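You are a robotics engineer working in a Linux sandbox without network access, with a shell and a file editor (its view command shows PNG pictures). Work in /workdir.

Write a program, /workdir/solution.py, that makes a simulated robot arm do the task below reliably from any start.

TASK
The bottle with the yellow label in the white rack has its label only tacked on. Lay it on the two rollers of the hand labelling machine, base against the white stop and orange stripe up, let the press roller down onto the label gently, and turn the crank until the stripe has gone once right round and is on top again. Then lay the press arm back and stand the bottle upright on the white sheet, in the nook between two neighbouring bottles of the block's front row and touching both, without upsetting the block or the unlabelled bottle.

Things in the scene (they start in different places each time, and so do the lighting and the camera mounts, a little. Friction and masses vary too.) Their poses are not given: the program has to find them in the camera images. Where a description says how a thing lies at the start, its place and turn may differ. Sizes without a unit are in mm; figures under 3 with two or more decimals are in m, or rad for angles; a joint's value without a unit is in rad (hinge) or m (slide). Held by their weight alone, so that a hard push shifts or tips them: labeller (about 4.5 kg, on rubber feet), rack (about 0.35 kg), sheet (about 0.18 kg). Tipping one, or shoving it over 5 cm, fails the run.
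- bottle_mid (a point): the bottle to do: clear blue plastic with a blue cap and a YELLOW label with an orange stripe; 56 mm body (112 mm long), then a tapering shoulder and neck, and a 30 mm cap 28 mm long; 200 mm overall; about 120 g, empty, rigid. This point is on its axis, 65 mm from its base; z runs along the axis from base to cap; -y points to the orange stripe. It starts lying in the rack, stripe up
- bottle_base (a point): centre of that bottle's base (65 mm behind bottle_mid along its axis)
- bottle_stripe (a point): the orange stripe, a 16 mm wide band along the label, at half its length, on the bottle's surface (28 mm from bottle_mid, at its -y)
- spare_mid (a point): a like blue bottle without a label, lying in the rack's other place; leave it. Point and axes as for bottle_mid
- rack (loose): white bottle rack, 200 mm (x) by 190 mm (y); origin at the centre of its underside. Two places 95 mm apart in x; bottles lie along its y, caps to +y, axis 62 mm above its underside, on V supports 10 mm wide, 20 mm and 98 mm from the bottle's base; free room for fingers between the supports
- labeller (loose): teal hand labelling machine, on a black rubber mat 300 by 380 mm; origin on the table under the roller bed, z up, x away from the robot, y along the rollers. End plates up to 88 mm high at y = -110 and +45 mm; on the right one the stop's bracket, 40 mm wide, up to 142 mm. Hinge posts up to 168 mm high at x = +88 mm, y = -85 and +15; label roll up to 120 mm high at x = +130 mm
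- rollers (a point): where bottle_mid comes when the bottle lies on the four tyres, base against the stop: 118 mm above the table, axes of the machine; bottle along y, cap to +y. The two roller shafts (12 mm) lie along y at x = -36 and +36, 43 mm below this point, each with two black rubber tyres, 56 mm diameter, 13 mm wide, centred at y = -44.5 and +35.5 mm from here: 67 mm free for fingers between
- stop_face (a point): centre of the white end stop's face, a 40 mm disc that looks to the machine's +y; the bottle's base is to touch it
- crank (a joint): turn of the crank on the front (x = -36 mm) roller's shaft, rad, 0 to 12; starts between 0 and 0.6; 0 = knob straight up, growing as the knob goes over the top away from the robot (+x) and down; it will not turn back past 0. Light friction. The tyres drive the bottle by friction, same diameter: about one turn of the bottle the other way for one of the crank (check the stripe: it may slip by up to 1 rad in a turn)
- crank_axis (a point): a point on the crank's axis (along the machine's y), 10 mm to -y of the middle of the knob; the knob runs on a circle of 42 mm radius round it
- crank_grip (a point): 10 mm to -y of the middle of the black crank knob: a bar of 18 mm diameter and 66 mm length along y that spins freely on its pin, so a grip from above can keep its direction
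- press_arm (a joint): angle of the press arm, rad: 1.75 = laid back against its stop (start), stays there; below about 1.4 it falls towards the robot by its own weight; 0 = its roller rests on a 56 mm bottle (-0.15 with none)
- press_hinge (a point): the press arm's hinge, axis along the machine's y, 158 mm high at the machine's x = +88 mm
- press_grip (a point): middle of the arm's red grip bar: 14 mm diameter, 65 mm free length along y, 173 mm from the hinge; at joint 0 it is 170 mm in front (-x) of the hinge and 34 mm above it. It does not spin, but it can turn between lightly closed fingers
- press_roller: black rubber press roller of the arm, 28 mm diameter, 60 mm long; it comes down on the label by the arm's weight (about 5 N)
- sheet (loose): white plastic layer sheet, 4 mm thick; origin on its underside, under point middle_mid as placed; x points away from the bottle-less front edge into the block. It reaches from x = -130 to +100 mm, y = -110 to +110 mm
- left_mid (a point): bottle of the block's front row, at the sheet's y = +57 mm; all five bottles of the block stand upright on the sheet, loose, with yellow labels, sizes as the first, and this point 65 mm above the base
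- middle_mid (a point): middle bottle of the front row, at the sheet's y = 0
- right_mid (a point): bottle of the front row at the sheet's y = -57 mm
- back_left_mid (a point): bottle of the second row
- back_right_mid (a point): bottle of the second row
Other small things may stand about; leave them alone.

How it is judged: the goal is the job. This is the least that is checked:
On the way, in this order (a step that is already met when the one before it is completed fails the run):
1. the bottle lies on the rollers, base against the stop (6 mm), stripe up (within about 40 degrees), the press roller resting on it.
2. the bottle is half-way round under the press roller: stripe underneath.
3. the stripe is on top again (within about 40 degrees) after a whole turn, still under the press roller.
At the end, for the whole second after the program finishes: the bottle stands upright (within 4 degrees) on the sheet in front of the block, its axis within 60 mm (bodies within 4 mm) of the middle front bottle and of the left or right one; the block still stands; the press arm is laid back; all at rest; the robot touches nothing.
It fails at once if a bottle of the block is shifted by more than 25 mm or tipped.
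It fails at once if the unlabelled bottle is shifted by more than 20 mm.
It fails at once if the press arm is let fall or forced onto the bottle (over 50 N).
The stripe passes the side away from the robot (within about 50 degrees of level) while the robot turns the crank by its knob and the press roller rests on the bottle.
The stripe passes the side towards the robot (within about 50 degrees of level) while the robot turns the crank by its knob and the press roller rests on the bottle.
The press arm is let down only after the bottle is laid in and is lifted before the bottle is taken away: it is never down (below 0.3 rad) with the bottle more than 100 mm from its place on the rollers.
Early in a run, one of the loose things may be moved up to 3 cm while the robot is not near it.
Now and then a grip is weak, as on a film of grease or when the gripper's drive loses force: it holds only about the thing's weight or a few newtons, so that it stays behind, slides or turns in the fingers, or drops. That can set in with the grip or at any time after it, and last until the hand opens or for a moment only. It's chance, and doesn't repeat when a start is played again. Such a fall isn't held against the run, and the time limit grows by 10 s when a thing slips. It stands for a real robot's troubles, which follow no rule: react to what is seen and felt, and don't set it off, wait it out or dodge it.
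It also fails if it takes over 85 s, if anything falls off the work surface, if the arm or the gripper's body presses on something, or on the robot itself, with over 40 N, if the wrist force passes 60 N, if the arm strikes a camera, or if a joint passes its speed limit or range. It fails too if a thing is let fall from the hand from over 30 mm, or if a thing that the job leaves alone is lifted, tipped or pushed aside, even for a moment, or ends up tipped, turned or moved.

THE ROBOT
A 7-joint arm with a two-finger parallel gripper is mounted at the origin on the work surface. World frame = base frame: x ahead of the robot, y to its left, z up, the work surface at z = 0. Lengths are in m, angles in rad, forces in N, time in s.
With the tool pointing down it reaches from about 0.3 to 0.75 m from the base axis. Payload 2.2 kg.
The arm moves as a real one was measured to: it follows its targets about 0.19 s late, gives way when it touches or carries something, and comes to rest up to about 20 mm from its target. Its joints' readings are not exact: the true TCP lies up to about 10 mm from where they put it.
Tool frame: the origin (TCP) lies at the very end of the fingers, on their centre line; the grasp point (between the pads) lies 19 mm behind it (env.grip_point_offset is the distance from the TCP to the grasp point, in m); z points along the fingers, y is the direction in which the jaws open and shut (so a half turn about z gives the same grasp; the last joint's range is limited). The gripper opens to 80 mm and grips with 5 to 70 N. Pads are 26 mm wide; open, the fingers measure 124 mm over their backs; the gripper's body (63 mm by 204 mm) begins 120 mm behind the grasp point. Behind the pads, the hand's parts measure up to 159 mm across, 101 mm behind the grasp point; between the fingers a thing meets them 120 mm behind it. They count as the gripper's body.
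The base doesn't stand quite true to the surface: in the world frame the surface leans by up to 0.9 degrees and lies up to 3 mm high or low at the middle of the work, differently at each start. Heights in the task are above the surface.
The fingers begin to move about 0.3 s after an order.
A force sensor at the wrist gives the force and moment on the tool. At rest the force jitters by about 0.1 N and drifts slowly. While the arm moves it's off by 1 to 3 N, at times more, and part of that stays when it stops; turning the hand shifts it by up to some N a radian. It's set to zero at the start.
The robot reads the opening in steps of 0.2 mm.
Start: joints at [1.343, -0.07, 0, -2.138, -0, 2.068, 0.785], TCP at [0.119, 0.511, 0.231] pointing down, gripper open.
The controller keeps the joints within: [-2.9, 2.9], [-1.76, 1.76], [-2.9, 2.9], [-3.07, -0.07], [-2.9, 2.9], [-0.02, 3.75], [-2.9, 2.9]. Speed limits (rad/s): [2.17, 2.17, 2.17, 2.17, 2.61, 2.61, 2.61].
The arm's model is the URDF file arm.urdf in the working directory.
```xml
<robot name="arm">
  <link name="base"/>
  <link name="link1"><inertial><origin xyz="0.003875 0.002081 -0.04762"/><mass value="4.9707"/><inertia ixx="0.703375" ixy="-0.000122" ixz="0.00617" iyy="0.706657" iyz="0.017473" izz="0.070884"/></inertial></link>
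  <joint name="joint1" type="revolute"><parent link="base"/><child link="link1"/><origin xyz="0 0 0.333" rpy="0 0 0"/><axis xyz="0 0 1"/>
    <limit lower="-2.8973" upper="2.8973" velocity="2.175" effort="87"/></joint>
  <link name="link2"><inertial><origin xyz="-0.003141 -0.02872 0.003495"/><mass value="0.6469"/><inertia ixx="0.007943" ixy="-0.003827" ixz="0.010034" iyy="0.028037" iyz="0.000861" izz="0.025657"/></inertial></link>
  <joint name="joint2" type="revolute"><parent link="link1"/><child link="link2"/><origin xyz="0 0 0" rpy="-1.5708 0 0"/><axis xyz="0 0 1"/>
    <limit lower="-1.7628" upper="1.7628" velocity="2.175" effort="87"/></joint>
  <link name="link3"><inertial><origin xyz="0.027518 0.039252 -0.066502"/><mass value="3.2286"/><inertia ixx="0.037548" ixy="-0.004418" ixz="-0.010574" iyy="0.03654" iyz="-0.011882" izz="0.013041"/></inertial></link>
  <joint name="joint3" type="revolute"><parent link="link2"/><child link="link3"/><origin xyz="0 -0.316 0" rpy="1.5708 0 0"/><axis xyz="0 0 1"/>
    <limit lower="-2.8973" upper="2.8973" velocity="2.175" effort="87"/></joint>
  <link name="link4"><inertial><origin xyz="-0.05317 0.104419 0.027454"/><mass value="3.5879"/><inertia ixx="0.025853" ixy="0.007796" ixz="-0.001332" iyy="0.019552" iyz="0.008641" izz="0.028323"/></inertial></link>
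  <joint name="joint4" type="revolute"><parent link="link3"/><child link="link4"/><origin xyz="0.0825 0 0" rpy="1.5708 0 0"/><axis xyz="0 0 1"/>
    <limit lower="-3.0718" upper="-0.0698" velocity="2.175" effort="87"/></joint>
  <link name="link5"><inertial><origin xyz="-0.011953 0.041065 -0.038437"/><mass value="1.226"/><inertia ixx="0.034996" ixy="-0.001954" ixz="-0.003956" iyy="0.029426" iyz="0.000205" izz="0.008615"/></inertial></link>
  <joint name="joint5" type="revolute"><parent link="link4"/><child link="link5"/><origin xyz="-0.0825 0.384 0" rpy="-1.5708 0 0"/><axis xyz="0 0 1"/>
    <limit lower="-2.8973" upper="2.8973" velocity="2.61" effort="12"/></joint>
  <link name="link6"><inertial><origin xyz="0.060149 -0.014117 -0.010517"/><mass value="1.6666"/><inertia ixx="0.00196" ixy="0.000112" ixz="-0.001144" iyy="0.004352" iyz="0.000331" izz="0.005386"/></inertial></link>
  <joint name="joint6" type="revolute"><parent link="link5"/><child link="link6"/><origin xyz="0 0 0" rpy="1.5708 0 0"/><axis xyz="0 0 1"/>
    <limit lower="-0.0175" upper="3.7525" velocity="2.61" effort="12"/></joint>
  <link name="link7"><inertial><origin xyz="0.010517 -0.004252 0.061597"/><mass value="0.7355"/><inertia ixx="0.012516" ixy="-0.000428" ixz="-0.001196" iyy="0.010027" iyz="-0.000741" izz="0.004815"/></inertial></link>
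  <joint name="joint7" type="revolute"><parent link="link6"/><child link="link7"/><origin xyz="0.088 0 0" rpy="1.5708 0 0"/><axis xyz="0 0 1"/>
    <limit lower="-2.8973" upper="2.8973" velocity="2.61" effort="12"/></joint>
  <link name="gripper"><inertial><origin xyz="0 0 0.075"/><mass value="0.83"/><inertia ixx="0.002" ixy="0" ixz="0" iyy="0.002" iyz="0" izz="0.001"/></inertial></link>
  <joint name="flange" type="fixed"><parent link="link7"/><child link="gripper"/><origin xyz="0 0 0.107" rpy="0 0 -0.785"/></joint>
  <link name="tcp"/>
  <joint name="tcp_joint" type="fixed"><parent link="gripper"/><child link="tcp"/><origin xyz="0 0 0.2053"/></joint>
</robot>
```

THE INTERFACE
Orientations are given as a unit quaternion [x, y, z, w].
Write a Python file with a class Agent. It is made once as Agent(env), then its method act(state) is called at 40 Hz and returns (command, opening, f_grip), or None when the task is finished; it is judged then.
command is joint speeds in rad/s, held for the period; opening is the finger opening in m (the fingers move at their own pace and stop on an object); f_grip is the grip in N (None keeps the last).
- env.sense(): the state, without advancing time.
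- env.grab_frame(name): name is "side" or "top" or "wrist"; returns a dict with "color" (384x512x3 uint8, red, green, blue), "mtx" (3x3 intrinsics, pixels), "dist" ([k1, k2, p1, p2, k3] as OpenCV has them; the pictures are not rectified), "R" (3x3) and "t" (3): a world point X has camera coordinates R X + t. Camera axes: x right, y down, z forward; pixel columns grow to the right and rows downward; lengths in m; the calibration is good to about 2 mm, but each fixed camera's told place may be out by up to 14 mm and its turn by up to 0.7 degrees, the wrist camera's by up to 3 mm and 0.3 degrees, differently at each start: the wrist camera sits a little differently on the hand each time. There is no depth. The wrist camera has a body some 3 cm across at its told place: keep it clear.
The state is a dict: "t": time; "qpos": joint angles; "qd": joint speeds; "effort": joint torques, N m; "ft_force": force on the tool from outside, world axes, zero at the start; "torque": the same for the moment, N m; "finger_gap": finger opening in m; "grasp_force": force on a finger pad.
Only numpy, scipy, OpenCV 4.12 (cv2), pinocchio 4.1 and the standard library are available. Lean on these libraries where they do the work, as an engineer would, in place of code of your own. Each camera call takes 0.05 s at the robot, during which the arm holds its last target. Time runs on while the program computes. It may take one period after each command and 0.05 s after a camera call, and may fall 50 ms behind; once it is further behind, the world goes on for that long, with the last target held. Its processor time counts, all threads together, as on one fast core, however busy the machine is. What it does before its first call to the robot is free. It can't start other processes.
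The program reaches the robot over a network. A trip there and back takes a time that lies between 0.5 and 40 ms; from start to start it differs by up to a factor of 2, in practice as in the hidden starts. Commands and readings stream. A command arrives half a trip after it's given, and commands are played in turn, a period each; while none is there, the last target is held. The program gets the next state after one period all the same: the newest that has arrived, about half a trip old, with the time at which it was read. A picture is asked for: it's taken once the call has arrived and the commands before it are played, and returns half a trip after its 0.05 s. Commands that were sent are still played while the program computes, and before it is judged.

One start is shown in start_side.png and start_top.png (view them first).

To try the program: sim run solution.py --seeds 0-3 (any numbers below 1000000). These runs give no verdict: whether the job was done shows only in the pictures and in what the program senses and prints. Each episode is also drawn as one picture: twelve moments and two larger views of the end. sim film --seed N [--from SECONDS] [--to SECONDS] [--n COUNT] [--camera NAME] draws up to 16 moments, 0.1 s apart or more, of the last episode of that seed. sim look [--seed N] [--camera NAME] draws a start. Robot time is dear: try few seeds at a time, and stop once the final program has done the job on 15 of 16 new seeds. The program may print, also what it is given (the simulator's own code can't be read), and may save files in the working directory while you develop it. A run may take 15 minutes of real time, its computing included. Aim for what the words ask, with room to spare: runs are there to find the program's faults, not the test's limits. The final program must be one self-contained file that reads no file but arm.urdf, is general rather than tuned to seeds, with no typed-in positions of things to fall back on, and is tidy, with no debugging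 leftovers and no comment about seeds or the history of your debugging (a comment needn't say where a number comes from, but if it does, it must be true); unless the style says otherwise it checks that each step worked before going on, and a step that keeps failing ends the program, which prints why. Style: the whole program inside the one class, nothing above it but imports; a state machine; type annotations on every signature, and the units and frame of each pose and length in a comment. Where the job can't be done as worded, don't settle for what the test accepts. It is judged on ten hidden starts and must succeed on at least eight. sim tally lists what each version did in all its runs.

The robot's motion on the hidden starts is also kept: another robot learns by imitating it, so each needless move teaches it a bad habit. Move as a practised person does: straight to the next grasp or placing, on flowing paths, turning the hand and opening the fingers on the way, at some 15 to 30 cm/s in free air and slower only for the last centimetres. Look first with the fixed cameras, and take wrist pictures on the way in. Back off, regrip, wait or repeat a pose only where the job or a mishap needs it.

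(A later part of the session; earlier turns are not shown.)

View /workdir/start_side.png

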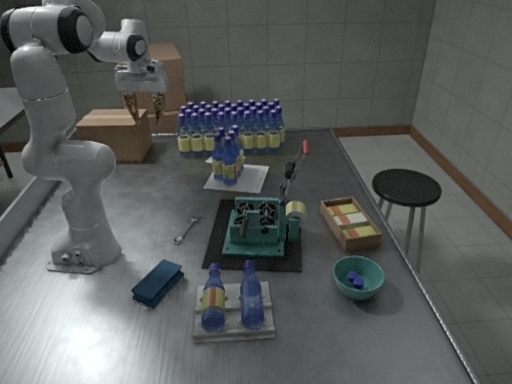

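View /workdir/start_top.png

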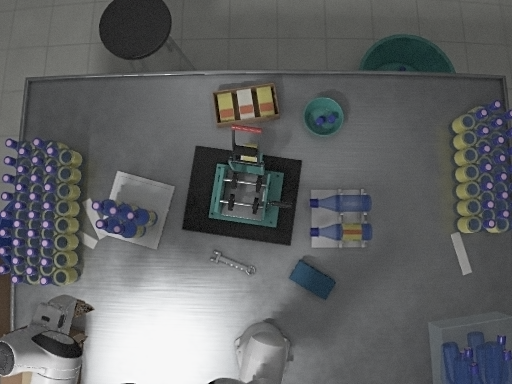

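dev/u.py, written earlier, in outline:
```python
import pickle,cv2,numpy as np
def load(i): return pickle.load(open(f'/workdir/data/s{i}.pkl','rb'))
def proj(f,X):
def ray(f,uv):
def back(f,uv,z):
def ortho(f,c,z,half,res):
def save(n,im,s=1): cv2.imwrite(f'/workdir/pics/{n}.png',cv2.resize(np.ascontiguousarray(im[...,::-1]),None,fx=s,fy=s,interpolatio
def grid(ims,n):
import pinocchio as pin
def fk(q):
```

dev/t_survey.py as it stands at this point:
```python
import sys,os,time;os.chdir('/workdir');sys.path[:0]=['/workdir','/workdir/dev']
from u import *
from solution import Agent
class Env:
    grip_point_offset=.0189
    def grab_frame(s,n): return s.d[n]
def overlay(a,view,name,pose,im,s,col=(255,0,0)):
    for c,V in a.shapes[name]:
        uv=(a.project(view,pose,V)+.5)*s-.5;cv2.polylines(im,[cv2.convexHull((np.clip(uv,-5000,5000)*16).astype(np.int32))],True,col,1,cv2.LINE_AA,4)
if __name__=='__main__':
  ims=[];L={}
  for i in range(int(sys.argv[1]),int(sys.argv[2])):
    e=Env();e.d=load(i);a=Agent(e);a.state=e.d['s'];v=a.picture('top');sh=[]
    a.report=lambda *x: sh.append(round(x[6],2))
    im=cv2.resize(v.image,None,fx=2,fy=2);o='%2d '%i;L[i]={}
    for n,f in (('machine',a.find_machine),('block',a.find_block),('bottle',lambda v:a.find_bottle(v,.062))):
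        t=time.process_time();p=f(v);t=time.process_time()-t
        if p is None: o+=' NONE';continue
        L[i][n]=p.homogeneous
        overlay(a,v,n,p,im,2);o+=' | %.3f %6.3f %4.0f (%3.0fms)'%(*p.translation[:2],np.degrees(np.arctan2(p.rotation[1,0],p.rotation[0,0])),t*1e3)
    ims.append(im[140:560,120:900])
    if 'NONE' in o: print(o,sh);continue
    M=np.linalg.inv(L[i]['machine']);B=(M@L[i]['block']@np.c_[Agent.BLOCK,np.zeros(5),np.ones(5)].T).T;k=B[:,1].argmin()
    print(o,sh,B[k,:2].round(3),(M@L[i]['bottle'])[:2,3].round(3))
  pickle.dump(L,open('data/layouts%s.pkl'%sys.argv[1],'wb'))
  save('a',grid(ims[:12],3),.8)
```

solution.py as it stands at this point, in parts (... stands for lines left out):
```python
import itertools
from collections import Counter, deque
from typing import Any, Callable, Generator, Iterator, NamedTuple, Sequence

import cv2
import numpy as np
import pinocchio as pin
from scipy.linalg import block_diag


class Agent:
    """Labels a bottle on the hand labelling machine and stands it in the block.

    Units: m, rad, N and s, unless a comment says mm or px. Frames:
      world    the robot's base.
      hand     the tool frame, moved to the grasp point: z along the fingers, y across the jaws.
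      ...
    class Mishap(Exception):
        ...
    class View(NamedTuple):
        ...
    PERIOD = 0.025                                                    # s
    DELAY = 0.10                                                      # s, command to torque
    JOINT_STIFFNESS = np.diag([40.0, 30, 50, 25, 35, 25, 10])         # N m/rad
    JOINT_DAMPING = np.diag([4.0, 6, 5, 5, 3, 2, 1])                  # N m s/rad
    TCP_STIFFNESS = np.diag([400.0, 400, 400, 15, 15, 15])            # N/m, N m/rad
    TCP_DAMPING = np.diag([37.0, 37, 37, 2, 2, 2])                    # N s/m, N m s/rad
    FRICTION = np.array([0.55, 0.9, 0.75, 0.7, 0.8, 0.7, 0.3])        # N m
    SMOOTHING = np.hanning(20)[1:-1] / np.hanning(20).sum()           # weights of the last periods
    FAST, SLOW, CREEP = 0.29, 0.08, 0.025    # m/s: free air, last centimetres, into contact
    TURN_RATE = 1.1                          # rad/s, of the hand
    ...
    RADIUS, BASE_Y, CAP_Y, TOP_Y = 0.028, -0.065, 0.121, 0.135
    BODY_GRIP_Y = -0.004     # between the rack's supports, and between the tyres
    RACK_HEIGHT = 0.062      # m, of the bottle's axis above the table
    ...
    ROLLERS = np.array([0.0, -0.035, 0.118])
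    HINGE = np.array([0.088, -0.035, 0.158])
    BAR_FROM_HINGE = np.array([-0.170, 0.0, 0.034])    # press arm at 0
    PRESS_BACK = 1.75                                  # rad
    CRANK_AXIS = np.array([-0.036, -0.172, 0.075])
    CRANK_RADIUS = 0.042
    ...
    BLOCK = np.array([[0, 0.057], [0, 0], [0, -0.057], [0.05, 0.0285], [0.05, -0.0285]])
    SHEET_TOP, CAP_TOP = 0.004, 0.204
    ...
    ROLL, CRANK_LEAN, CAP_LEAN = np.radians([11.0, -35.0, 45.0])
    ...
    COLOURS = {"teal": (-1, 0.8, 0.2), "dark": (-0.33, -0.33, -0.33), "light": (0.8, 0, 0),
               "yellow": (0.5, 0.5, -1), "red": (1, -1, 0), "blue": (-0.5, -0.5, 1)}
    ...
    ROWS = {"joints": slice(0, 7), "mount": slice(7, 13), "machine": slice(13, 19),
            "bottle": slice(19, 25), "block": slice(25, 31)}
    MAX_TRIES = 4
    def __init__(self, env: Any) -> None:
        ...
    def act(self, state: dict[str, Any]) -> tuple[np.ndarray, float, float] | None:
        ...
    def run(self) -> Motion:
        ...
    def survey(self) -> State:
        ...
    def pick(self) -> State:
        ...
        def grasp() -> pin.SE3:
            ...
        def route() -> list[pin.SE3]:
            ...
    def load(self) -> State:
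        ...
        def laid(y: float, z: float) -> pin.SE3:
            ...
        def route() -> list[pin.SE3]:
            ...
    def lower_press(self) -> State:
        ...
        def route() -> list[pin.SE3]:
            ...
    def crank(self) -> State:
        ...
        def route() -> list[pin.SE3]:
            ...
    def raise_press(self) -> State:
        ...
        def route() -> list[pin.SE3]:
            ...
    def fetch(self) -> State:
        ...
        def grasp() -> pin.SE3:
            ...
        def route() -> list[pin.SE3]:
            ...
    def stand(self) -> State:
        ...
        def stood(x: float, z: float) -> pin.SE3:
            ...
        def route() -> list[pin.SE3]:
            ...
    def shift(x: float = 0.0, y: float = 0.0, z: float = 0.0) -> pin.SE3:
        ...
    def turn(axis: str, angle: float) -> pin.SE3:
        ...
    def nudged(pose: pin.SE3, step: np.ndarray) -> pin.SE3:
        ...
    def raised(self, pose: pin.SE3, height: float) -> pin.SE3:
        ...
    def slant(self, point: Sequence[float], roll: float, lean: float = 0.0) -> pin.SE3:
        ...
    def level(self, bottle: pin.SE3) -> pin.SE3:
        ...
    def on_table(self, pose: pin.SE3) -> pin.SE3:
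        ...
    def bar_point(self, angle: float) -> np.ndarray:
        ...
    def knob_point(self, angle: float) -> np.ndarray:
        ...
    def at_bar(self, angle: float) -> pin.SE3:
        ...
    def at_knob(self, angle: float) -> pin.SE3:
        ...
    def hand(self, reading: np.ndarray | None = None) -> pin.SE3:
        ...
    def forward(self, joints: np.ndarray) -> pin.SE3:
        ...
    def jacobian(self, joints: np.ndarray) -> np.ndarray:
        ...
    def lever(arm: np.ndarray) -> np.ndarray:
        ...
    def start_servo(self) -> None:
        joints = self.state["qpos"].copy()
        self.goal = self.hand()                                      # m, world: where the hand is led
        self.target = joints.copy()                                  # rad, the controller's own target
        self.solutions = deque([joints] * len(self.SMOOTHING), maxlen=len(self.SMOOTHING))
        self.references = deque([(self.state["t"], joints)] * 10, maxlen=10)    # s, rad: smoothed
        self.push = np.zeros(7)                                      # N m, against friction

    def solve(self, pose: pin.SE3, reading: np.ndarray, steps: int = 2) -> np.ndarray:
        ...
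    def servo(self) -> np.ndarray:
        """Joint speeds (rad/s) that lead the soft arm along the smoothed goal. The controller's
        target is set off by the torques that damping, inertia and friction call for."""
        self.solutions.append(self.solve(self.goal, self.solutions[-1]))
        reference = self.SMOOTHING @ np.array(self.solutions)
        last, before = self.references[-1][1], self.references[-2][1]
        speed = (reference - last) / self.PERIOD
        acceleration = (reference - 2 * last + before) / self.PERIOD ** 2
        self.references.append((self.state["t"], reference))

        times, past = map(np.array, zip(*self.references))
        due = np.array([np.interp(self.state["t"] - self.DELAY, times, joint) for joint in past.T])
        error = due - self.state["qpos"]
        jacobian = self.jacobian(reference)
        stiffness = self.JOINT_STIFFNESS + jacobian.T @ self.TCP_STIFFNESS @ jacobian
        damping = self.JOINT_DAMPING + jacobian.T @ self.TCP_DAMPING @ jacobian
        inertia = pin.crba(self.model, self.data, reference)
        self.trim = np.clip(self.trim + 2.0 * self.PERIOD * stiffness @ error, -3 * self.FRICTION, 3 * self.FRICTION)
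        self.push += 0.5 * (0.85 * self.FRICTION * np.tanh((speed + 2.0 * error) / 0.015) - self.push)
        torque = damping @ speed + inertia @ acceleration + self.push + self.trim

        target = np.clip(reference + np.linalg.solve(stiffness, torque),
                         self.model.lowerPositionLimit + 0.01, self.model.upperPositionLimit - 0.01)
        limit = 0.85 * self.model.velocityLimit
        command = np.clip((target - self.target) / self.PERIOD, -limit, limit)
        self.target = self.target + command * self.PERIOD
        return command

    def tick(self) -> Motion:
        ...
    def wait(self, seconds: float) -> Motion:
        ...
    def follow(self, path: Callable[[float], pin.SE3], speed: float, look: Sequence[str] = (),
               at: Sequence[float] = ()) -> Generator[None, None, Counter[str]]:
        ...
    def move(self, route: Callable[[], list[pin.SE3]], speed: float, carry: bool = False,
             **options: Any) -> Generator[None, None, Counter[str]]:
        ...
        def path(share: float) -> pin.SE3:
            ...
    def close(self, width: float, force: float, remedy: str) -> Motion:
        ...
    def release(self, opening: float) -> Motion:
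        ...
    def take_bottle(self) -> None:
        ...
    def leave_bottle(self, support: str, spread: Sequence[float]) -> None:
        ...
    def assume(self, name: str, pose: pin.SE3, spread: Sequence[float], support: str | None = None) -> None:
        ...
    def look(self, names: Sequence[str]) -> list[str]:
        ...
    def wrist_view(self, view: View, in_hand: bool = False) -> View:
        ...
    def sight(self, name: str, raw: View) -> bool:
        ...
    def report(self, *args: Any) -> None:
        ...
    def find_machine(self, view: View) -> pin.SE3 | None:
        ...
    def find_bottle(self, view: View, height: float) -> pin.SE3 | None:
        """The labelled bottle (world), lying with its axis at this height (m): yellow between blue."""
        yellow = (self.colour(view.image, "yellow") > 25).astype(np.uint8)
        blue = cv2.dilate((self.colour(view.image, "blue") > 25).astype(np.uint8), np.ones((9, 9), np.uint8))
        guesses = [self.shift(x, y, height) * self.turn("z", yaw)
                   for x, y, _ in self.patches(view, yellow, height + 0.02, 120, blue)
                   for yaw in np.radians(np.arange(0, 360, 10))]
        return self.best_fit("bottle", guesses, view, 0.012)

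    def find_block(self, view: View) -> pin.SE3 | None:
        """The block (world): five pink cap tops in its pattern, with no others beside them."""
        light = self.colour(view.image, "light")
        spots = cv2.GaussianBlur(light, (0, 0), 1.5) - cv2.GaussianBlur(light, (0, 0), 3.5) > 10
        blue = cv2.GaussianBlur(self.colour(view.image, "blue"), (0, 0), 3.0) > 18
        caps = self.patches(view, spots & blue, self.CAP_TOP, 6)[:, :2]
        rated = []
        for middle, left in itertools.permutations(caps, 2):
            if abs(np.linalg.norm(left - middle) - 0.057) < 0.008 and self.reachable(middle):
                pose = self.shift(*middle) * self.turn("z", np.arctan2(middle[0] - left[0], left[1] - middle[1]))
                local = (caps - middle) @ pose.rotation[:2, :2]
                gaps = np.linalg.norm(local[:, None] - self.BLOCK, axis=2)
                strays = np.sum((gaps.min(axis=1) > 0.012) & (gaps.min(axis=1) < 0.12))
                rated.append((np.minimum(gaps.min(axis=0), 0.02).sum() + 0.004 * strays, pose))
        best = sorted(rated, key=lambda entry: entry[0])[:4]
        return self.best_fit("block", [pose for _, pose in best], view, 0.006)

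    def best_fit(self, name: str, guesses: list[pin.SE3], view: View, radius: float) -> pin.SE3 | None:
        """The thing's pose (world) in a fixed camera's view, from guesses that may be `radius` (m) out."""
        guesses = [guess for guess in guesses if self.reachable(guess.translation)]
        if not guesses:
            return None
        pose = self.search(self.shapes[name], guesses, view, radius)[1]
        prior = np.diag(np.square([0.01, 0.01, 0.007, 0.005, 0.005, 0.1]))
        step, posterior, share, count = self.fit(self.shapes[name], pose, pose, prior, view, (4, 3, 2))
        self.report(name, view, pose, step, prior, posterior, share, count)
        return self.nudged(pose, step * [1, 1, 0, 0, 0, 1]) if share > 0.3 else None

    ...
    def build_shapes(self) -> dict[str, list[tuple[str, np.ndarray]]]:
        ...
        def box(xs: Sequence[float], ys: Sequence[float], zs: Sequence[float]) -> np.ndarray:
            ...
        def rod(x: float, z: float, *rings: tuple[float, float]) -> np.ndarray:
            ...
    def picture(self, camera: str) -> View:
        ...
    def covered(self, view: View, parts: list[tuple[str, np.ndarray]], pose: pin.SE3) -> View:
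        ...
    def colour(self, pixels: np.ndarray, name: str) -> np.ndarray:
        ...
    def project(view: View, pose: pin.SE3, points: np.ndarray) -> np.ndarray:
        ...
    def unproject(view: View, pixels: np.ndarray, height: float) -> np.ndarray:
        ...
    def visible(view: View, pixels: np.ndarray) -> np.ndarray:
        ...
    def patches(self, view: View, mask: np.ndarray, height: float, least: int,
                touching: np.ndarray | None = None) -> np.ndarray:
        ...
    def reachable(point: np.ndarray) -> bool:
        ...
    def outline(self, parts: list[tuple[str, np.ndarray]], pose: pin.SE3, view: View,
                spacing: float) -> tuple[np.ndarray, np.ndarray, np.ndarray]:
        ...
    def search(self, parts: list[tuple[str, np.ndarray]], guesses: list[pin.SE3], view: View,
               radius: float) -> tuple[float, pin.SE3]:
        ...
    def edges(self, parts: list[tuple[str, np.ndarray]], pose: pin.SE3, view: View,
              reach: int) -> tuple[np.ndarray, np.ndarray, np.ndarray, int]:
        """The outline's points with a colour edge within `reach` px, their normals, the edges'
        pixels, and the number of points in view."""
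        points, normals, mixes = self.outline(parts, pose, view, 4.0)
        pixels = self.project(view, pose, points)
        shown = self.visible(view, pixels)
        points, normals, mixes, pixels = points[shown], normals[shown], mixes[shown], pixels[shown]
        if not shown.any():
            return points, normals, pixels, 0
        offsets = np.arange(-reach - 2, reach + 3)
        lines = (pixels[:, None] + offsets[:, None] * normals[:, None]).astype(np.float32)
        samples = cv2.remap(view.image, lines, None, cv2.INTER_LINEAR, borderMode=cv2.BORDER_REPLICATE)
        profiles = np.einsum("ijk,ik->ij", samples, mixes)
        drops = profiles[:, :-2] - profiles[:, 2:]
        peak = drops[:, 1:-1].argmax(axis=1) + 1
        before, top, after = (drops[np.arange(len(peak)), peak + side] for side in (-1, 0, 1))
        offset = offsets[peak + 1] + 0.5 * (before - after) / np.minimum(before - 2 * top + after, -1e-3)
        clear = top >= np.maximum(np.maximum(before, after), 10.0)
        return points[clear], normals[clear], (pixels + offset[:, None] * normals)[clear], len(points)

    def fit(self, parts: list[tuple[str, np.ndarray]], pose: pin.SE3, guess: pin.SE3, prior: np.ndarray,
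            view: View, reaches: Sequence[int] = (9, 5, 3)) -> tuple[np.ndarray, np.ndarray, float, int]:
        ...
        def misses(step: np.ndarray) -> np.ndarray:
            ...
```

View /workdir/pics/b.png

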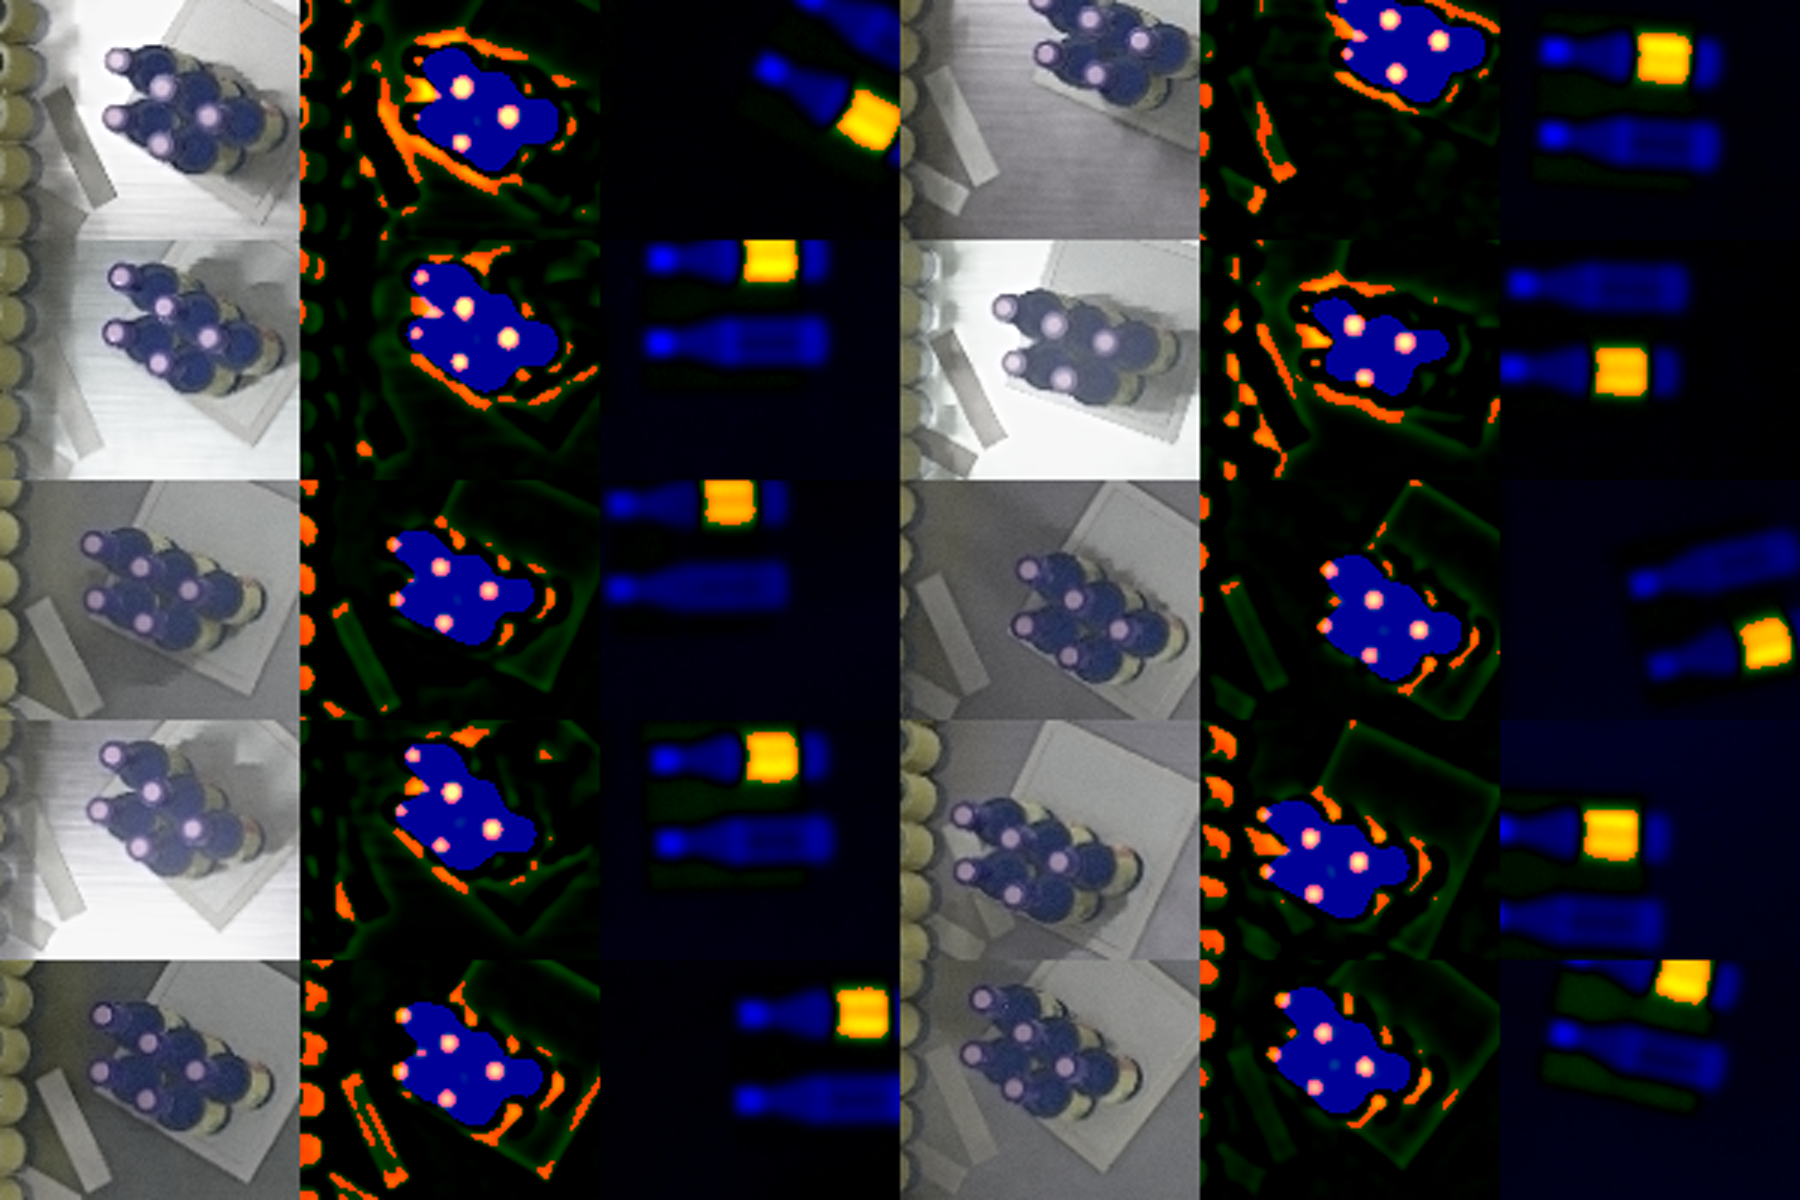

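```bash
cd /workdir; python3 - <<'E'
s=open('/workdir/solution.py').read()
a=s.index("        rated = []");b=s.index("    def best_fit")
s=s[:a]+'''        caps = [cap for cap in caps if np.sum(np.linalg.norm(caps - cap, axis=1) < 0.19) <= 10]
        bearings = [np.arctan2(y, x) for x, y in self.BLOCK[[0, 2, 3, 4]]]    # rad, from the middle bottle
        guesses = [self.shift(*middle) * self.turn("z", np.arctan2(*(other - middle)[::-1]) - bearing)
                   for middle, other in itertools.permutations(caps, 2) for bearing in bearings
                   if abs(np.linalg.norm(other - middle) - 0.057) < 0.008]
        return self.best_fit("block", guesses, view, 0.006)

'''+s[b:]
s=s.replace("five pink cap tops in its pattern, with no others beside them.","five pink cap tops in its pattern, apart from any crowd of caps.")
s=s.replace('"blue") > 25).astype(np.uint8), np.ones((9, 9)','"blue") > 18).astype(np.uint8), np.ones((17, 17)')
open('/workdir/solution.py','w').write(s)
E
OMP_NUM_THREADS=1 python3 dev/t_survey.py 0 24
```

```text
 0  | 0.515  0.011   -9 ( 28ms) | 0.473  0.431  148 ( 32ms) | 0.461 -0.445   10 ( 22ms) [0.76, 1.0, 0.56] [-0.129  0.356] [ 0.017 -0.459]
 1  | 0.488  0.109    3 ( 27ms) | 0.271  0.684   90 ( 39ms) | 0.541 -0.310   -9 ( 34ms) [0.73, 1.0, 0.58] [-0.129  0.582] [ 0.03  -0.421]
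 2  | 0.557  0.038   -7 ( 26ms) | 0.483  0.424  150 ( 17ms) | 0.458 -0.444  -29 ( 21ms) [0.74, 0.88, 0.54] [-0.144  0.321] [-0.037 -0.49 ]
 3  | 0.557  0.008    1 ( 35ms) | 0.526  0.364  158 ( 30ms) | 0.509 -0.377   -3 ( 21ms) [0.72, 1.0, 0.61] [-0.044  0.304] [-0.057 -0.384]
 4  | 0.535  0.082   -8 ( 26ms) | 0.389  0.461  144 ( 20ms) | 0.375 -0.279  -17 ( 49ms) [0.78, 1.0, 0.53] [-0.223  0.305] [-0.111 -0.38 ]
 5  | 0.522  0.047   -4 ( 26ms) | 0.536  0.393  157 ( 31ms) | 0.464 -0.334  -22 ( 21ms) [0.75, 1.0, 0.54] [-0.03   0.292] [-0.03  -0.385]
 6  | 0.485  0.088   -2 ( 26ms) | 0.427  0.431  163 ( 22ms) | 0.484 -0.300   13 ( 34ms) [0.67, 1.0, 0.6] [-0.084  0.287] [ 0.011 -0.387]
 7  | 0.555  0.094   -4 ( 36ms) | 0.416  0.465  157 ( 34ms) | 0.506 -0.438  -17 ( 34ms) [0.74, 1.0, 0.51] [-0.184  0.305] [-0.008 -0.534]
 8  | 0.497  0.046   -5 ( 26ms) | 0.491  0.442  144 ( 28ms) | 0.589 -0.396  -10 ( 20ms) [0.71, 1.0, 0.54] [-0.069  0.346] [ 0.13  -0.433]
 9  | 0.564  0.041    4 ( 27ms) | 0.525  0.415  148 ( 31ms) | 0.606 -0.350    1 ( 21ms) [0.75, 1.0, 0.57] [-0.043  0.331] [ 0.012 -0.393]
10  | 0.532  0.018   -6 ( 26ms) | 0.490  0.388  144 ( 32ms) | 0.520 -0.405   21 ( 19ms) [0.7, 1.0, 0.52] [-0.111  0.314] [ 0.034 -0.422]
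11  | 0.509  0.025   -8 ( 25ms) | 0.497  0.367  161 ( 18ms) | 0.406 -0.385    8 ( 34ms) [0.7, 1.0, 0.54] [-0.07  0.28] [-0.046 -0.421]
12  | 0.518  0.078   -6 ( 26ms) | 0.512  0.411  147 ( 30ms) | 0.563 -0.332    8 ( 34ms) [0.74, 1.0, 0.58] [-0.066  0.281] [ 0.086 -0.403]
13  | 0.563  0.072   -4 ( 26ms) | 0.498  0.433  161 ( 16ms) | 0.442 -0.293   -2 ( 20ms) [0.7, 0.92, 0.58] [-0.106  0.3  ] [-0.094 -0.373]
14  | 0.551 -0.051    7 ( 26ms) | 0.447  0.298  166 ( 31ms) | 0.501 -0.450   10 ( 33ms) [0.69, 1.0, 0.61] [-0.083  0.306] [-0.096 -0.39 ]
15  | 0.531  0.075   -8 ( 35ms) | 0.509  0.429  154 ( 28ms) | 0.574 -0.321   -1 ( 20ms) [0.64, 1.0, 0.44] [-0.087  0.294] [ 0.096 -0.387]
16  | 0.546  0.052   -3 ( 26ms) | 0.491  0.422  150 ( 33ms) | 0.538 -0.455    0 ( 34ms) [0.69, 1.0, 0.6] [-0.097  0.316] [ 0.016 -0.507]
17  | 0.511  0.021   -2 ( 36ms) | 0.474  0.418  141 ( 28ms) | 0.547 -0.370    2 ( 21ms) [0.7, 1.0, 0.56] [-0.088  0.349] [ 0.053 -0.389]
18  | 0.508  0.104   -7 ( 37ms) | 0.396  0.454  156 ( 23ms) | 0.532 -0.335   -6 ( 36ms) [0.73, 1.0, 0.51] [-0.172  0.278] [ 0.08  -0.432]
19  | 0.538  0.081   -7 ( 37ms) | 0.422  0.442  158 ( 28ms) | 0.481 -0.319   -2 ( 34ms) [0.7, 1.0, 0.56] [-0.174  0.289] [-0.007 -0.404]
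20  | 0.471 -0.003    1 ( 26ms) | 0.447  0.378  149 ( 32ms) | 0.426 -0.503   13 ( 20ms) [0.69, 1.0, 0.34] [-0.05   0.333] [-0.051 -0.499]
21  | 0.551  0.052   -7 ( 35ms) | 0.559  0.389  165 ( 32ms) | 0.592 -0.351  -16 ( 22ms) [0.77, 1.0, 0.54] [-0.043  0.279] [ 0.091 -0.394]
22  | 0.500  0.026    2 ( 38ms) | 0.493  0.402  149 ( 32ms) | 0.435 -0.366    8 ( 21ms) [0.74, 1.0, 0.53] [-0.023  0.328] [-0.08  -0.388]
23  | 0.497  0.106   -7 ( 37ms) | 0.460  0.466  156 ( 31ms) | 0.476 -0.280   -2 ( 35ms) [0.67, 1.0, 0.53] [-0.099  0.298] [ 0.028 -0.385]
```

```bash
cd /workdir; python3 - <<'E'
s=open('/workdir/solution.py').read()
s=s.replace('''        caps = [cap for cap in caps if np.sum(np.linalg.norm(caps - cap, axis=1) < 0.19) <= 10]
''','''        groups = connected_components(np.linalg.norm(caps[:, None] - caps, axis=2) < 0.07)[1]
        caps = caps[np.bincount(groups)[groups] <= 8]
''').replace("from scipy.linalg import block_diag\n","from scipy.linalg import block_diag\nfrom scipy.sparse.csgraph import connected_components\n")
s=s.replace("np.arange(-reach - 2, reach + 3)","np.arange(-reach - 3, reach + 4)").replace("drops = profiles[:, :-2] - profiles[:, 2:]","drops = profiles[:, 1:-3] - profiles[:, 3:-1] + 0.5 * (profiles[:, :-4] - profiles[:, 4:])").replace("offsets[peak + 1]","offsets[peak + 2]").replace("after), 10.0)","after), 14.0)")
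open('/workdir/solution.py','w').write(s)
E
OMP_NUM_THREADS=1 python3 dev/t_survey.py 0 24 | cut -c1-125
cat > dev/fake.py <<'E'
import sys,os,time,io,contextlib;os.chdir('/workdir');sys.path[:0]=['/workdir','/workdir/dev']
os.environ['OMP_NUM_THREADS']='1'
from u import *
from u import _m,_D,_f
from solution import Agent
import itertools
L=pickle.load(open('data/layouts0.pkl','rb'))
Kq=np.diag([40,30,50,25,35,25,10.]);Kd=np.diag([4,6,5,5,3,2,1.]);Kx=np.diag([400,400,400,15,15,15.]);Dx=np.diag([37,37,37,2,2,2.])
FR=np.array([.6,1.,.8,.75,.9,.75,.33])
class Env:
    grip_point_offset=.0189
    def __init__(s,dyn,fs=1.):
        s.q=np.array([1.343,-.07,0,-2.138,0,2.068,.785]);s.v=np.zeros(7);s.t=0;s.qt=s.q.copy();s.h=[(-1,s.q.copy()),(0,s.q.copy())];s.dyn=dyn;s.gap=.08;s.fr=FR*fs;s.lam=np.zeros(7)
    def state(s): return dict(t=s.t,qpos=s.q.copy(),qd=s.v.copy(),ft_force=np.zeros(3),torque=np.zeros(3),finger_gap=s.gap,grasp_force=10.)
    sense=state
    def adv(s,T,cmd=None):
        if cmd is not None: s.qt=s.qt+cmd*T
        s.h.append((s.t+T,s.qt.copy()));s.h=s.h[-12:]
        if not s.dyn: s.t+=T;s.q=s.a.references[-4][1].copy() if hasattr(s.a,'references') else s.q;return
        ts=np.array([a for a,b in s.h]);Q=np.array([b for a,b in s.h]);h=.005
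        for k in range(round(T/h)):
            s.t+=h;qt=np.array([np.interp(s.t-.075,ts,c) for c in Q.T]);J=pin.computeFrameJacobian(_m,_D,s.q,_f,pin.LOCAL_WORLD_ALIGNED)
            D=Kd+J.T@Dx@J;M=pin.crba(_m,_D,s.q)+np.eye(7)*.05+h*D
            tau=(Kq+J.T@Kx@J)@(qt-s.q)-D@s.v+J.T@[0,0,-1.3,0,0,0];A=np.linalg.inv(M)*h;v=s.v+A@(tau+s.lam)
            for it in range(6):
                for j in range(7):
                    n=min(max(s.lam[j]-v[j]/A[j,j],-s.fr[j]),s.fr[j]);v=v+A[:,j]*(n-s.lam[j]);s.lam[j]=n
            s.v=v;s.q=s.q+h*v
def boxd(P,lo,hi): d=np.maximum(np.array(lo)*1e-3-P,P-np.array(hi)*1e-3);return np.linalg.norm(np.maximum(d,0),axis=1)+np.minimum(d.max(1),0)
def cyl(P,c,ax,r,l):
    d=P-c;a=d@ax;rr=np.linalg.norm(d-np.outer(a,ax),axis=1)-r;a=abs(a)-l;return np.hypot(np.maximum(rr,0),np.maximum(a,0))+np.minimum(np.maximum(rr,a),0)
def pts(x,y,z): return np.array(list(itertools.product(x,y,z)))*1e-3
ls=np.linspace
BODY=np.vstack([pts(ls(-32,32,5),ls(-103,103,15),ls(-120,-186,4)),pts((-20,20),ls(-80,80,9),(-101,))]);CAM=pts((50,80),(7,37),(-151,-181))
an=ls(0,6.28,12);BOT=np.vstack([np.c_[r*np.cos(an),np.full(12,y),r*np.sin(an)] for y,r in [(-65,28),(-45,28),(-25,28),(0,28),(25,28),(47,28),(80,18),(110,15),(135,15)]])*1e-3
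WR=np.vstack([np.c_[50*np.cos(an),50*np.sin(an),np.full(12,z)] for z in (-200,-250,-300,-350)])*1e-3
def tf(T,P): return P@T.rotation.T+T.translation
Y=np.array([0,1.,0]);Z=np.array([0,0,1.])
class A(Agent):
    width=0;press=1.75;seg=0
    def survey(s):
        yield
        for n in ('machine','block','bottle'): s.assume(n,pin.SE3(s.lay[n]),[.01]*6)
        s.b0=s.poses['bottle'];return 'pick'
    def picture(s,c): s.env.adv(.06);s.state=s.env.state()
    def look(s,names): s.picture(0);return list(names)
    def close(s,w,*a,**k): s.width=w;yield from super().close(w,*a,**k)
    def follow(s,*a,**k): s.seg+=1;return (yield from super().follow(*a,**k))
    def clear(s):
        H=s.hand();M=s.poses['machine'].inverse();g=s.state['finger_gap']*500
        FI=np.vstack([pts((-13,0,13),(sg*g,sg*(g+t)),(z,)) for sg in(-1,1) for z,t in ((19,3),(10,12),(0,22),(-20,22),(-40,26),(-60,34),(-90,40))])
        G=dict(body=tf(H,np.vstack([BODY,WR])),cam=tf(H,CAM),fing=tf(H,FI));out={}
        if s.held: G['bot']=tf(H*s.poses['bottle'],BOT)
        if s.grasped_width==.014:
            d=M.act(H.translation)-s.HINGE;s.press=np.arctan2(d[2],-d[0])-.197
        Rp=pin.utils.rotate('y',s.press);bar=s.bar_point(s.press);u=(bar-s.HINGE)/.173
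        for k,W in G.items():
            P=tf(M,W);B=tf(s.poses['block'].inverse(),W)
            o=dict(mach=np.min([boxd(P,*b) for b in [((-96,-157,0),(95,78,16)),((-75,-114,0),(75,-106,88)),((-75,41,0),(75,49,88)),((-20,-114,0),(20,-100,142)),((76,-92,0),(100,-78,170)),((76,8,0),(100,22,170)),((95,-70,0),(165,0,120))]]+[cyl(P,np.array([x,y,.075]),Y,r,l) for x in(-.036,.036) for y,r,l in((-.0795,.028,.0065),(.0005,.028,.0065),(-.03,.006,.08))]),
             press=np.min([cyl(P,s.HINGE+Rp@[-.088,0,.002],Y,.014,.04)]+[cyl(P,s.HINGE+u*.087+Y*y,u,.006,.09) for y in(-.04,.04)]),bar=cyl(P,bar,Y,.007,.046).min(),
             knob=cyl(P,s.knob_point(.4)+Y*.01,Y,.012,.033).min(),table=P[:,2].min(),
             block=np.min([cyl(B,np.r_[c,z],Z,r,l) for c in s.BLOCK for z,r,l in((.06,.028,.056),(.13,.022,.02),(.16,.015,.044))]),
             spare=np.min([cyl(tf(s.b0.inverse(),W),np.array([x,y,0]),Y,r,l) for x in(-.095,.095) for y,r,l in((-.009,.028,.056),(.09,.017,.045))]))
            for n,v in o.items(): out[k+'-'+n]=v
        return out
def run(i,dyn,fs=1.,cls=A):
    e=Env(dyn,fs);a=cls(e);e.a=a;a.lay=L[i];log=[];ops=[.08]*12;buf=io.StringIO()
    with contextlib.redirect_stdout(buf):
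      while e.t<90:
        r=a.act(e.state())
        if r is None: break
        e.adv(.025,r[0]);ops.append(r[1]);o=ops[-12]
        if o>0 and r[1]>0: a.width=0
        e.gap=np.clip(max(o,a.width),e.gap-.0025,e.gap+.0025)
        st=[l.split()[2] for l in buf.getvalue().splitlines() if len(l.split())==3][-1]
        log.append(dict(t=e.t,q=e.q.copy(),ref=a.references[-1],cmd=r[0],st=st+str(a.seg),cl=a.clear() if len(log)%3==0 and len(a.poses)==3 else {},ik=np.linalg.norm(a.hand(a.solutions[-1]).translation-a.goal.translation)))
    return log,buf.getvalue()
def summ(i):
    log,txt=run(i,0);Q=np.array([l['q'] for l in log]);c={}
    for l in log:
        for k,v in l['cl'].items():
            k=(k,l['st'])
            if v<c.get(k,(1,))[0]: c[k]=(v,i)
    R=np.array([l['ref'][1] for l in log])
    return i,log[-1]['t'],Q.min(0),Q.max(0),abs(np.diff(R,axis=0)).max(0)*40,max((l['ik'],l['st']) for l in log),c,txt
if __name__=='__main__':
  if sys.argv[1]=='dyn':
    log,txt=run(int(sys.argv[2]),1,float(sys.argv[3]));print(txt)
    t=np.array([l['t'] for l in log]);q=np.array([l['q'] for l in log]);tr=np.array([l['ref'][0] for l in log]);R=np.array([l['ref'][1] for l in log])
    Rd=np.array([np.interp(t-.1,tr,c) for c in R.T]).T;p=np.array([fk(x)[0] for x in q]);pd=np.array([fk(x)[0] for x in Rd])
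    mk=[(b['t'],b['st'][-2:]) for a,b in zip(log,log[1:]) if a['st']!=b['st']]
    plot(t,[('err mm',(p-pd)*1e3),('qerr',q-Rd),('cmd',[l['cmd'] for l in log]),('qd',np.gradient(q,t,axis=0)),('q',q),('speed',np.linalg.norm(np.gradient(p,t,axis=0),axis=1))],'a',marks=mk)
  else:
    from multiprocessing import Pool
    R=Pool(4).map(summ,range(24));C={}
    for i,T,lo,hi,v,ik,c,txt in R:
        print(i,round(T,1),lo.round(2),hi.round(2),v.max().round(2),round(ik[0]*1e3,1),ik[1],'' if 'done' in txt else txt)
        for k,x in c.items(): C[k]=min(C.get(k,(1,)),x)
    print(txt)
    for k,x in C.items():
        if x[0]<.022: print(k,round(x[0]*1e3),x[1])
E
python3 dev/fake.py kin; python3 dev/fake.py dyn 0 1
```

```text
 0  | 0.515  0.011   -9 ( 28ms) | 0.473  0.431  148 ( 30ms) | 0.460 -0.445   10 ( 22ms) [0.77, 1.0, 0.58] [-0.129  0.356] [ 0
 1  | 0.488  0.109    3 ( 26ms) | 0.457  0.480  165 ( 29ms) | 0.541 -0.311   -9 ( 34ms) [0.76, 1.0, 0.55] [-0.029  0.318] [ 0
 2  | 0.557  0.038   -7 ( 25ms) | 0.483  0.424  149 ( 14ms) | 0.459 -0.444  -28 ( 20ms) [0.77, 0.86, 0.58] [-0.144  0.321] [-
 3  | 0.557  0.008    1 ( 35ms) | 0.526  0.364  158 ( 30ms) | 0.510 -0.378   -3 ( 20ms) [0.77, 0.98, 0.58] [-0.044  0.304] [-
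 4  | 0.535  0.082   -8 ( 26ms) | 0.389  0.461  144 ( 19ms) | 0.375 -0.279  -17 ( 47ms) [0.79, 0.98, 0.56] [-0.223  0.305] [-
 5  | 0.522  0.047   -4 ( 26ms) | 0.536  0.393  157 ( 30ms) | 0.463 -0.335  -22 ( 21ms) [0.77, 1.0, 0.56] [-0.03   0.291] [-0
 6  | 0.485  0.087   -2 ( 25ms) | 0.427  0.431  163 ( 21ms) | 0.485 -0.300   13 ( 33ms) [0.75, 1.0, 0.58] [-0.084  0.287] [ 0
 7  | 0.555  0.094   -4 ( 35ms) | 0.416  0.465  157 ( 31ms) | 0.507 -0.438  -17 ( 34ms) [0.74, 1.0, 0.49] [-0.184  0.305] [-0
 8  | 0.497  0.046   -5 ( 25ms) | 0.491  0.442  144 ( 26ms) | 0.589 -0.396  -11 ( 20ms) [0.78, 1.0, 0.52] [-0.069  0.346] [ 0
 9  | 0.563  0.041    4 ( 26ms) | 0.525  0.415  148 ( 28ms) | 0.606 -0.351    1 ( 21ms) [0.77, 1.0, 0.58] [-0.043  0.331] [ 0
10  | 0.532  0.018   -6 ( 25ms) | 0.490  0.388  144 ( 29ms) | 0.520 -0.404   21 ( 21ms) [0.75, 1.0, 0.52] [-0.111  0.314] [ 0
11  | 0.509  0.025   -8 ( 25ms) | 0.497  0.367  161 ( 17ms) | 0.406 -0.385    8 ( 35ms) [0.77, 1.0, 0.58] [-0.07   0.281] [-0
12  | 0.518  0.078   -6 ( 26ms) | 0.512  0.411  147 ( 30ms) | 0.564 -0.332    8 ( 34ms) [0.78, 1.0, 0.57] [-0.066  0.281] [ 0
13  | 0.563  0.072   -4 ( 25ms) | 0.498  0.432  161 ( 14ms) | 0.442 -0.293   -2 ( 21ms) [0.77, 0.84, 0.64] [-0.107  0.299] [-
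14  | 0.550 -0.051    7 ( 26ms) | 0.447  0.298  166 ( 27ms) | 0.501 -0.450   10 ( 34ms) [0.73, 1.0, 0.58] [-0.083  0.306] [-0
15  | 0.531  0.075   -8 ( 34ms) | 0.509  0.429  154 ( 27ms) | 0.575 -0.321   -0 ( 21ms) [0.75, 1.0, 0.57] [-0.087  0.294] [ 0
16  | 0.546  0.052   -3 ( 26ms) | 0.492  0.422  150 ( 29ms) | 0.539 -0.455    0 ( 34ms) [0.78, 1.0, 0.6] [-0.097  0.316] [ 0.
17  | 0.511  0.021   -2 ( 34ms) | 0.474  0.418  140 ( 25ms) | 0.548 -0.370    2 ( 22ms) [0.73, 1.0, 0.56] [-0.088  0.349] [ 0
18  | 0.508  0.104   -7 ( 35ms) | 0.396  0.454  156 ( 21ms) | 0.533 -0.335   -6 ( 34ms) [0.77, 0.96, 0.58] [-0.172  0.278] [ 
19  | 0.538  0.081   -7 ( 34ms) | 0.422  0.442  157 ( 26ms) | 0.481 -0.319   -2 ( 34ms) [0.75, 1.0, 0.51] [-0.174  0.289] [-0
20  | 0.471 -0.003    1 ( 24ms) | 0.447  0.378  149 ( 26ms) | 0.426 -0.507   12 ( 20ms) [0.75, 1.0, 0.43] [-0.05   0.333] [-0
21  | 0.551  0.051   -7 ( 34ms) | 0.558  0.389  165 ( 28ms) | 0.592 -0.351  -16 ( 22ms) [0.8, 1.0, 0.54] [-0.043  0.279] [ 0.
22  | 0.500  0.026    2 ( 34ms) | 0.493  0.402  149 ( 28ms) | 0.435 -0.366    7 ( 20ms) [0.78, 1.0, 0.55] [-0.023  0.328] [-0
23  | 0.497  0.106   -7 ( 34ms) | 0.461  0.466  156 ( 26ms) | 0.476 -0.279   -2 ( 33ms) [0.72, 1.0, 0.6] [-0.098  0.298] [ 0.
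0 6.3 [ 0.63 -1.13 -1.89 -2.55 -1.13  1.88 -1.35] [ 1.34 -0.07  0.   -1.9   0.    2.21  0.78] 1.14 0.0 pick1   0.0 s  survey
  0.0 s  pick
  6.3 s  pick: the fingers closed to 0 mm, not 56
giving up, pick keeps failing: the fingers closed to 0 mm, not 56

1 5.9 [-0.03 -0.63 -0.98 -2.47 -0.42  1.91 -1.57] [ 1.34  0.44  0.   -2.1   0.55  2.61  0.78] 1.45 0.0 pick1   0.0 s  survey
  0.0 s  pick
  5.9 s  pick: the fingers closed to 0 mm, not 56
giving up, pick keeps failing: the fingers closed to 0 mm, not 56

2 6.2 [-0.22 -0.76 -1.2  -2.53 -0.54  1.86 -1.5 ] [ 1.34  0.49  0.   -2.05  0.6   2.59  0.78] 2.18 0.1 pick1   0.0 s  survey
  0.0 s  pick
  6.2 s  pick: the fingers closed to 0 mm, not 56
giving up, pick keeps failing: the fingers closed to 0 mm, not 56

3 6.1 [-0.1  -0.71 -1.25 -2.51 -0.48  1.9  -1.87] [ 1.34  0.5   0.   -2.03  0.66  2.52  0.78] 2.27 0.1 pick1   0.0 s  survey
  0.0 s  pick
  6.1 s  pick: the fingers closed to 0 mm, not 56
giving up, pick keeps failing: the fingers closed to 0 mm, not 56

4 5.7 [ 0.37 -0.9  -1.77 -2.69 -0.73  1.9  -0.9 ] [ 1.34 -0.07  0.   -2.11  0.    2.85  0.78] 1.07 0.1 pick2   0.0 s  survey
  0.0 s  pick
  5.7 s  pick: the fingers closed to 0 mm, not 56
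giving up, pick keeps failing: the fingers closed to 0 mm, not 56

5 5.9 [ 0.03 -0.71 -1.13 -2.54 -0.52  1.89 -1.46] [ 1.34  0.33  0.   -2.12  0.56  2.7   0.78] 2.29 0.0 pick1   0.0 s  survey
  0.0 s  pick
  5.9 s  pick: the fingers closed to 0 mm, not 56
giving up, pick keeps failing: the fingers closed to 0 mm, not 56

6 5.8 [ 0.64 -0.73 -2.02 -2.53 -0.78  1.93 -1.45] [ 1.39 -0.07  0.   -2.12  0.    2.53  0.78] 2.08 0.1 pick1   0.0 s  survey
  0.0 s  pick
  5.8 s  pick: the fingers closed to 0 mm, not 56
giving up, pick keeps failing: the fingers closed to 0 mm, not 56

7 6.2 [-0.24 -0.73 -1.15 -2.51 -0.49  1.88 -1.62] [ 1.34  0.56  0.   -1.91  0.6   2.51  0.78] 1.86 0.0 pick1   0.0 s  survey
  0.0 s  pick
  6.2 s  pick: the fingers closed to 0 mm, not 56
giving up, pick keeps failing: the fingers closed to 0 mm, not 56

8 6.2 [-0.24 -0.64 -0.95 -2.46 -0.41  1.9  -1.55] [ 1.34  0.64  0.   -1.74  0.53  2.46  0.78] 1.22 0.0 pick1   0.0 s  survey
  0.0 s  pick
  6.2 s  pick: the fingers closed to 0 mm, not 56
giving up, pick keeps failing: the fingers closed to 0 mm, not 56

9 6.1 [-0.18 -0.61 -0.95 -2.44 -0.38  1.92 -1.73] [ 1.34  0.63  0.   -1.77  0.56  2.45  0.78] 1.25 0.0 pick1   0.0 s  survey
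  0.0 s  pick
  6.1 s  pick: the fingers closed to 0 mm, not 56
giving up, pick keeps failing: the fingers closed to 0 mm, not 56

10 6.2 [ 0.71 -1.14 -1.96 -2.51 -1.09  1.91 -1.53] [ 1.4  -0.07  0.   -1.81  0.    2.21  0.78] 1.55 0.0 pick1   0.0 s  survey
  0.0 s  pick
  6.2 s  pick: the fingers closed to 0 mm, not 56
giving up, pick keeps failing: the fingers closed to 0 mm, not 56

11 6.0 [ 0.56 -0.89 -1.86 -2.59 -1.02  1.89 -1.29] [ 1.34 -0.07  0.   -2.13  0.    2.36  0.78] 1.11 0.0 pick1   0.0 s  survey
  0.0 s  pick
  6.0 s  pick: the fingers closed to 0 mm, not 56
giving up, pick keeps failing: the fingers closed to 0 mm, not 56

12 6.0 [-0.08 -0.65 -1.08 -2.47 -0.41  1.92 -1.93] [ 1.34  0.53  0.   -1.94  0.62  2.48  0.78] 1.58 0.0 pick1   0.0 s  survey
  0.0 s  pick
  6.0 s  pick: the fingers closed to 0 mm, not 56
giving up, pick keeps failing: the fingers closed to 0 mm, not 56

13 5.7 [ 0.53 -0.78 -2.03 -2.58 -0.66  1.91 -1.2 ] [ 1.34 -0.07  0.   -2.12  0.    2.68  0.78] 1.76 0.1 pick1   0.0 s  survey
  0.0 s  pick
  5.7 s  pick: the fingers closed to 0 mm, not 56
giving up, pick keeps failing: the fingers closed to 0 mm, not 56

14 6.3 [ 0.66 -1.19 -1.94 -2.53 -1.16  1.89 -1.36] [ 1.34 -0.07  0.   -1.77  0.    2.22  0.78] 1.45 0.0 pick1   0.0 s  survey
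  0.0 s  pick
  6.3 s  pick: the fingers closed to 0 mm, not 56
giving up, pick keeps failing: the fingers closed to 0 mm, not 56

15 6.0 [-0.09 -0.62 -0.97 -2.45 -0.39  1.92 -1.72] [ 1.34  0.52  0.   -1.95  0.57  2.53  0.78] 1.33 0.0 pick1   0.0 s  survey
  0.0 s  pick
  6.0 s  pick: the fingers closed to 0 mm, not 56
giving up, pick keeps failing: the fingers closed to 0 mm, not 56

16 6.4 [-0.29 -0.74 -1.31 -2.51 -0.48  1.89 -1.95] [ 1.34  0.68  0.   -1.71  0.68  2.37  0.78] 2.34 0.4 pick1   0.0 s  survey
  0.0 s  pick
  6.4 s  pick: the fingers closed to 0 mm, not 56
giving up, pick keeps failing: the fingers closed to 0 mm, not 56

17 6.1 [-0.14 -0.68 -1.14 -2.48 -0.44  1.91 -1.89] [ 1.34  0.55  0.   -1.92  0.63  2.47  0.78] 1.75 0.0 pick1   0.0 s  survey
  0.0 s  pick
  6.1 s  pick: the fingers closed to 0 mm, not 56
giving up, pick keeps failing: the fingers closed to 0 mm, not 56

18 6.0 [-0.06 -0.66 -1.05 -2.48 -0.44  1.91 -1.69] [ 1.34  0.46  0.   -2.07  0.59  2.58  0.78] 1.63 0.0 pick1   0.0 s  survey
  0.0 s  pick
  6.0 s  pick: the fingers closed to 0 mm, not 56
giving up, pick keeps failing: the fingers closed to 0 mm, not 56

19 5.9 [ 0.1  -0.72 -1.33 -2.53 -0.5   1.91 -1.87] [ 1.34  0.38  0.   -2.12  0.69  2.61  0.78] 2.88 6.2 pick1   0.0 s  survey
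  0.0 s  pick
  5.9 s  pick: the fingers closed to 0 mm, not 56
giving up, pick keeps failing: the fingers closed to 0 mm, not 56

20 6.4 [ 0.64 -1.36 -1.78 -2.58 -1.3   1.84 -1.41] [ 1.34 -0.07  0.   -1.76  0.    2.07  0.78] 0.84 0.0 pick1   0.0 s  survey
  0.0 s  pick
  6.4 s  pick: the fingers closed to 0 mm, not 56
giving up, pick keeps failing: the fingers closed to 0 mm, not 56

21 6.1 [-0.17 -0.59 -0.86 -2.44 -0.39  1.9  -1.38] [ 1.34  0.57  0.   -1.86  0.47  2.54  0.78] 1.09 0.0 pick1   0.0 s  survey
  0.0 s  pick
  6.1 s  pick: the fingers closed to 0 mm, not 56
giving up, pick keeps failing: the fingers closed to 0 mm, not 56

22 6.0 [ 0.58 -0.83 -1.93 -2.57 -0.93  1.91 -1.3 ] [ 1.34 -0.07  0.   -2.12  0.    2.44  0.78] 1.35 0.0 pick1   0.0 s  survey
  0.0 s  pick
  6.0 s  pick: the fingers closed to 0 mm, not 56
giving up, pick keeps failing: the fingers closed to 0 mm, not 56

23 5.7 [ 0.22 -0.71 -1.26 -2.54 -0.5   1.92 -1.81] [ 1.34  0.31  0.   -2.12  0.67  2.66  0.78] 2.85 0.7 pick1   0.0 s  survey
  0.0 s  pick
  5.7 s  pick: the fingers closed to 0 mm, not 56
giving up, pick keeps failing: the fingers closed to 0 mm, not 56

  0.0 s  survey
  0.0 s  pick
  5.7 s  pick: the fingers closed to 0 mm, not 56
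giving up, pick keeps failing: the fingers closed to 0 mm, not 56

('fing-spare', 'pick2') 7 4
  0.0 s  survey
  0.0 s  pick
  6.3 s  pick: the fingers closed to 0 mm, not 56
giving up, pick keeps failing: the fingers closed to 0 mm, not 56
```

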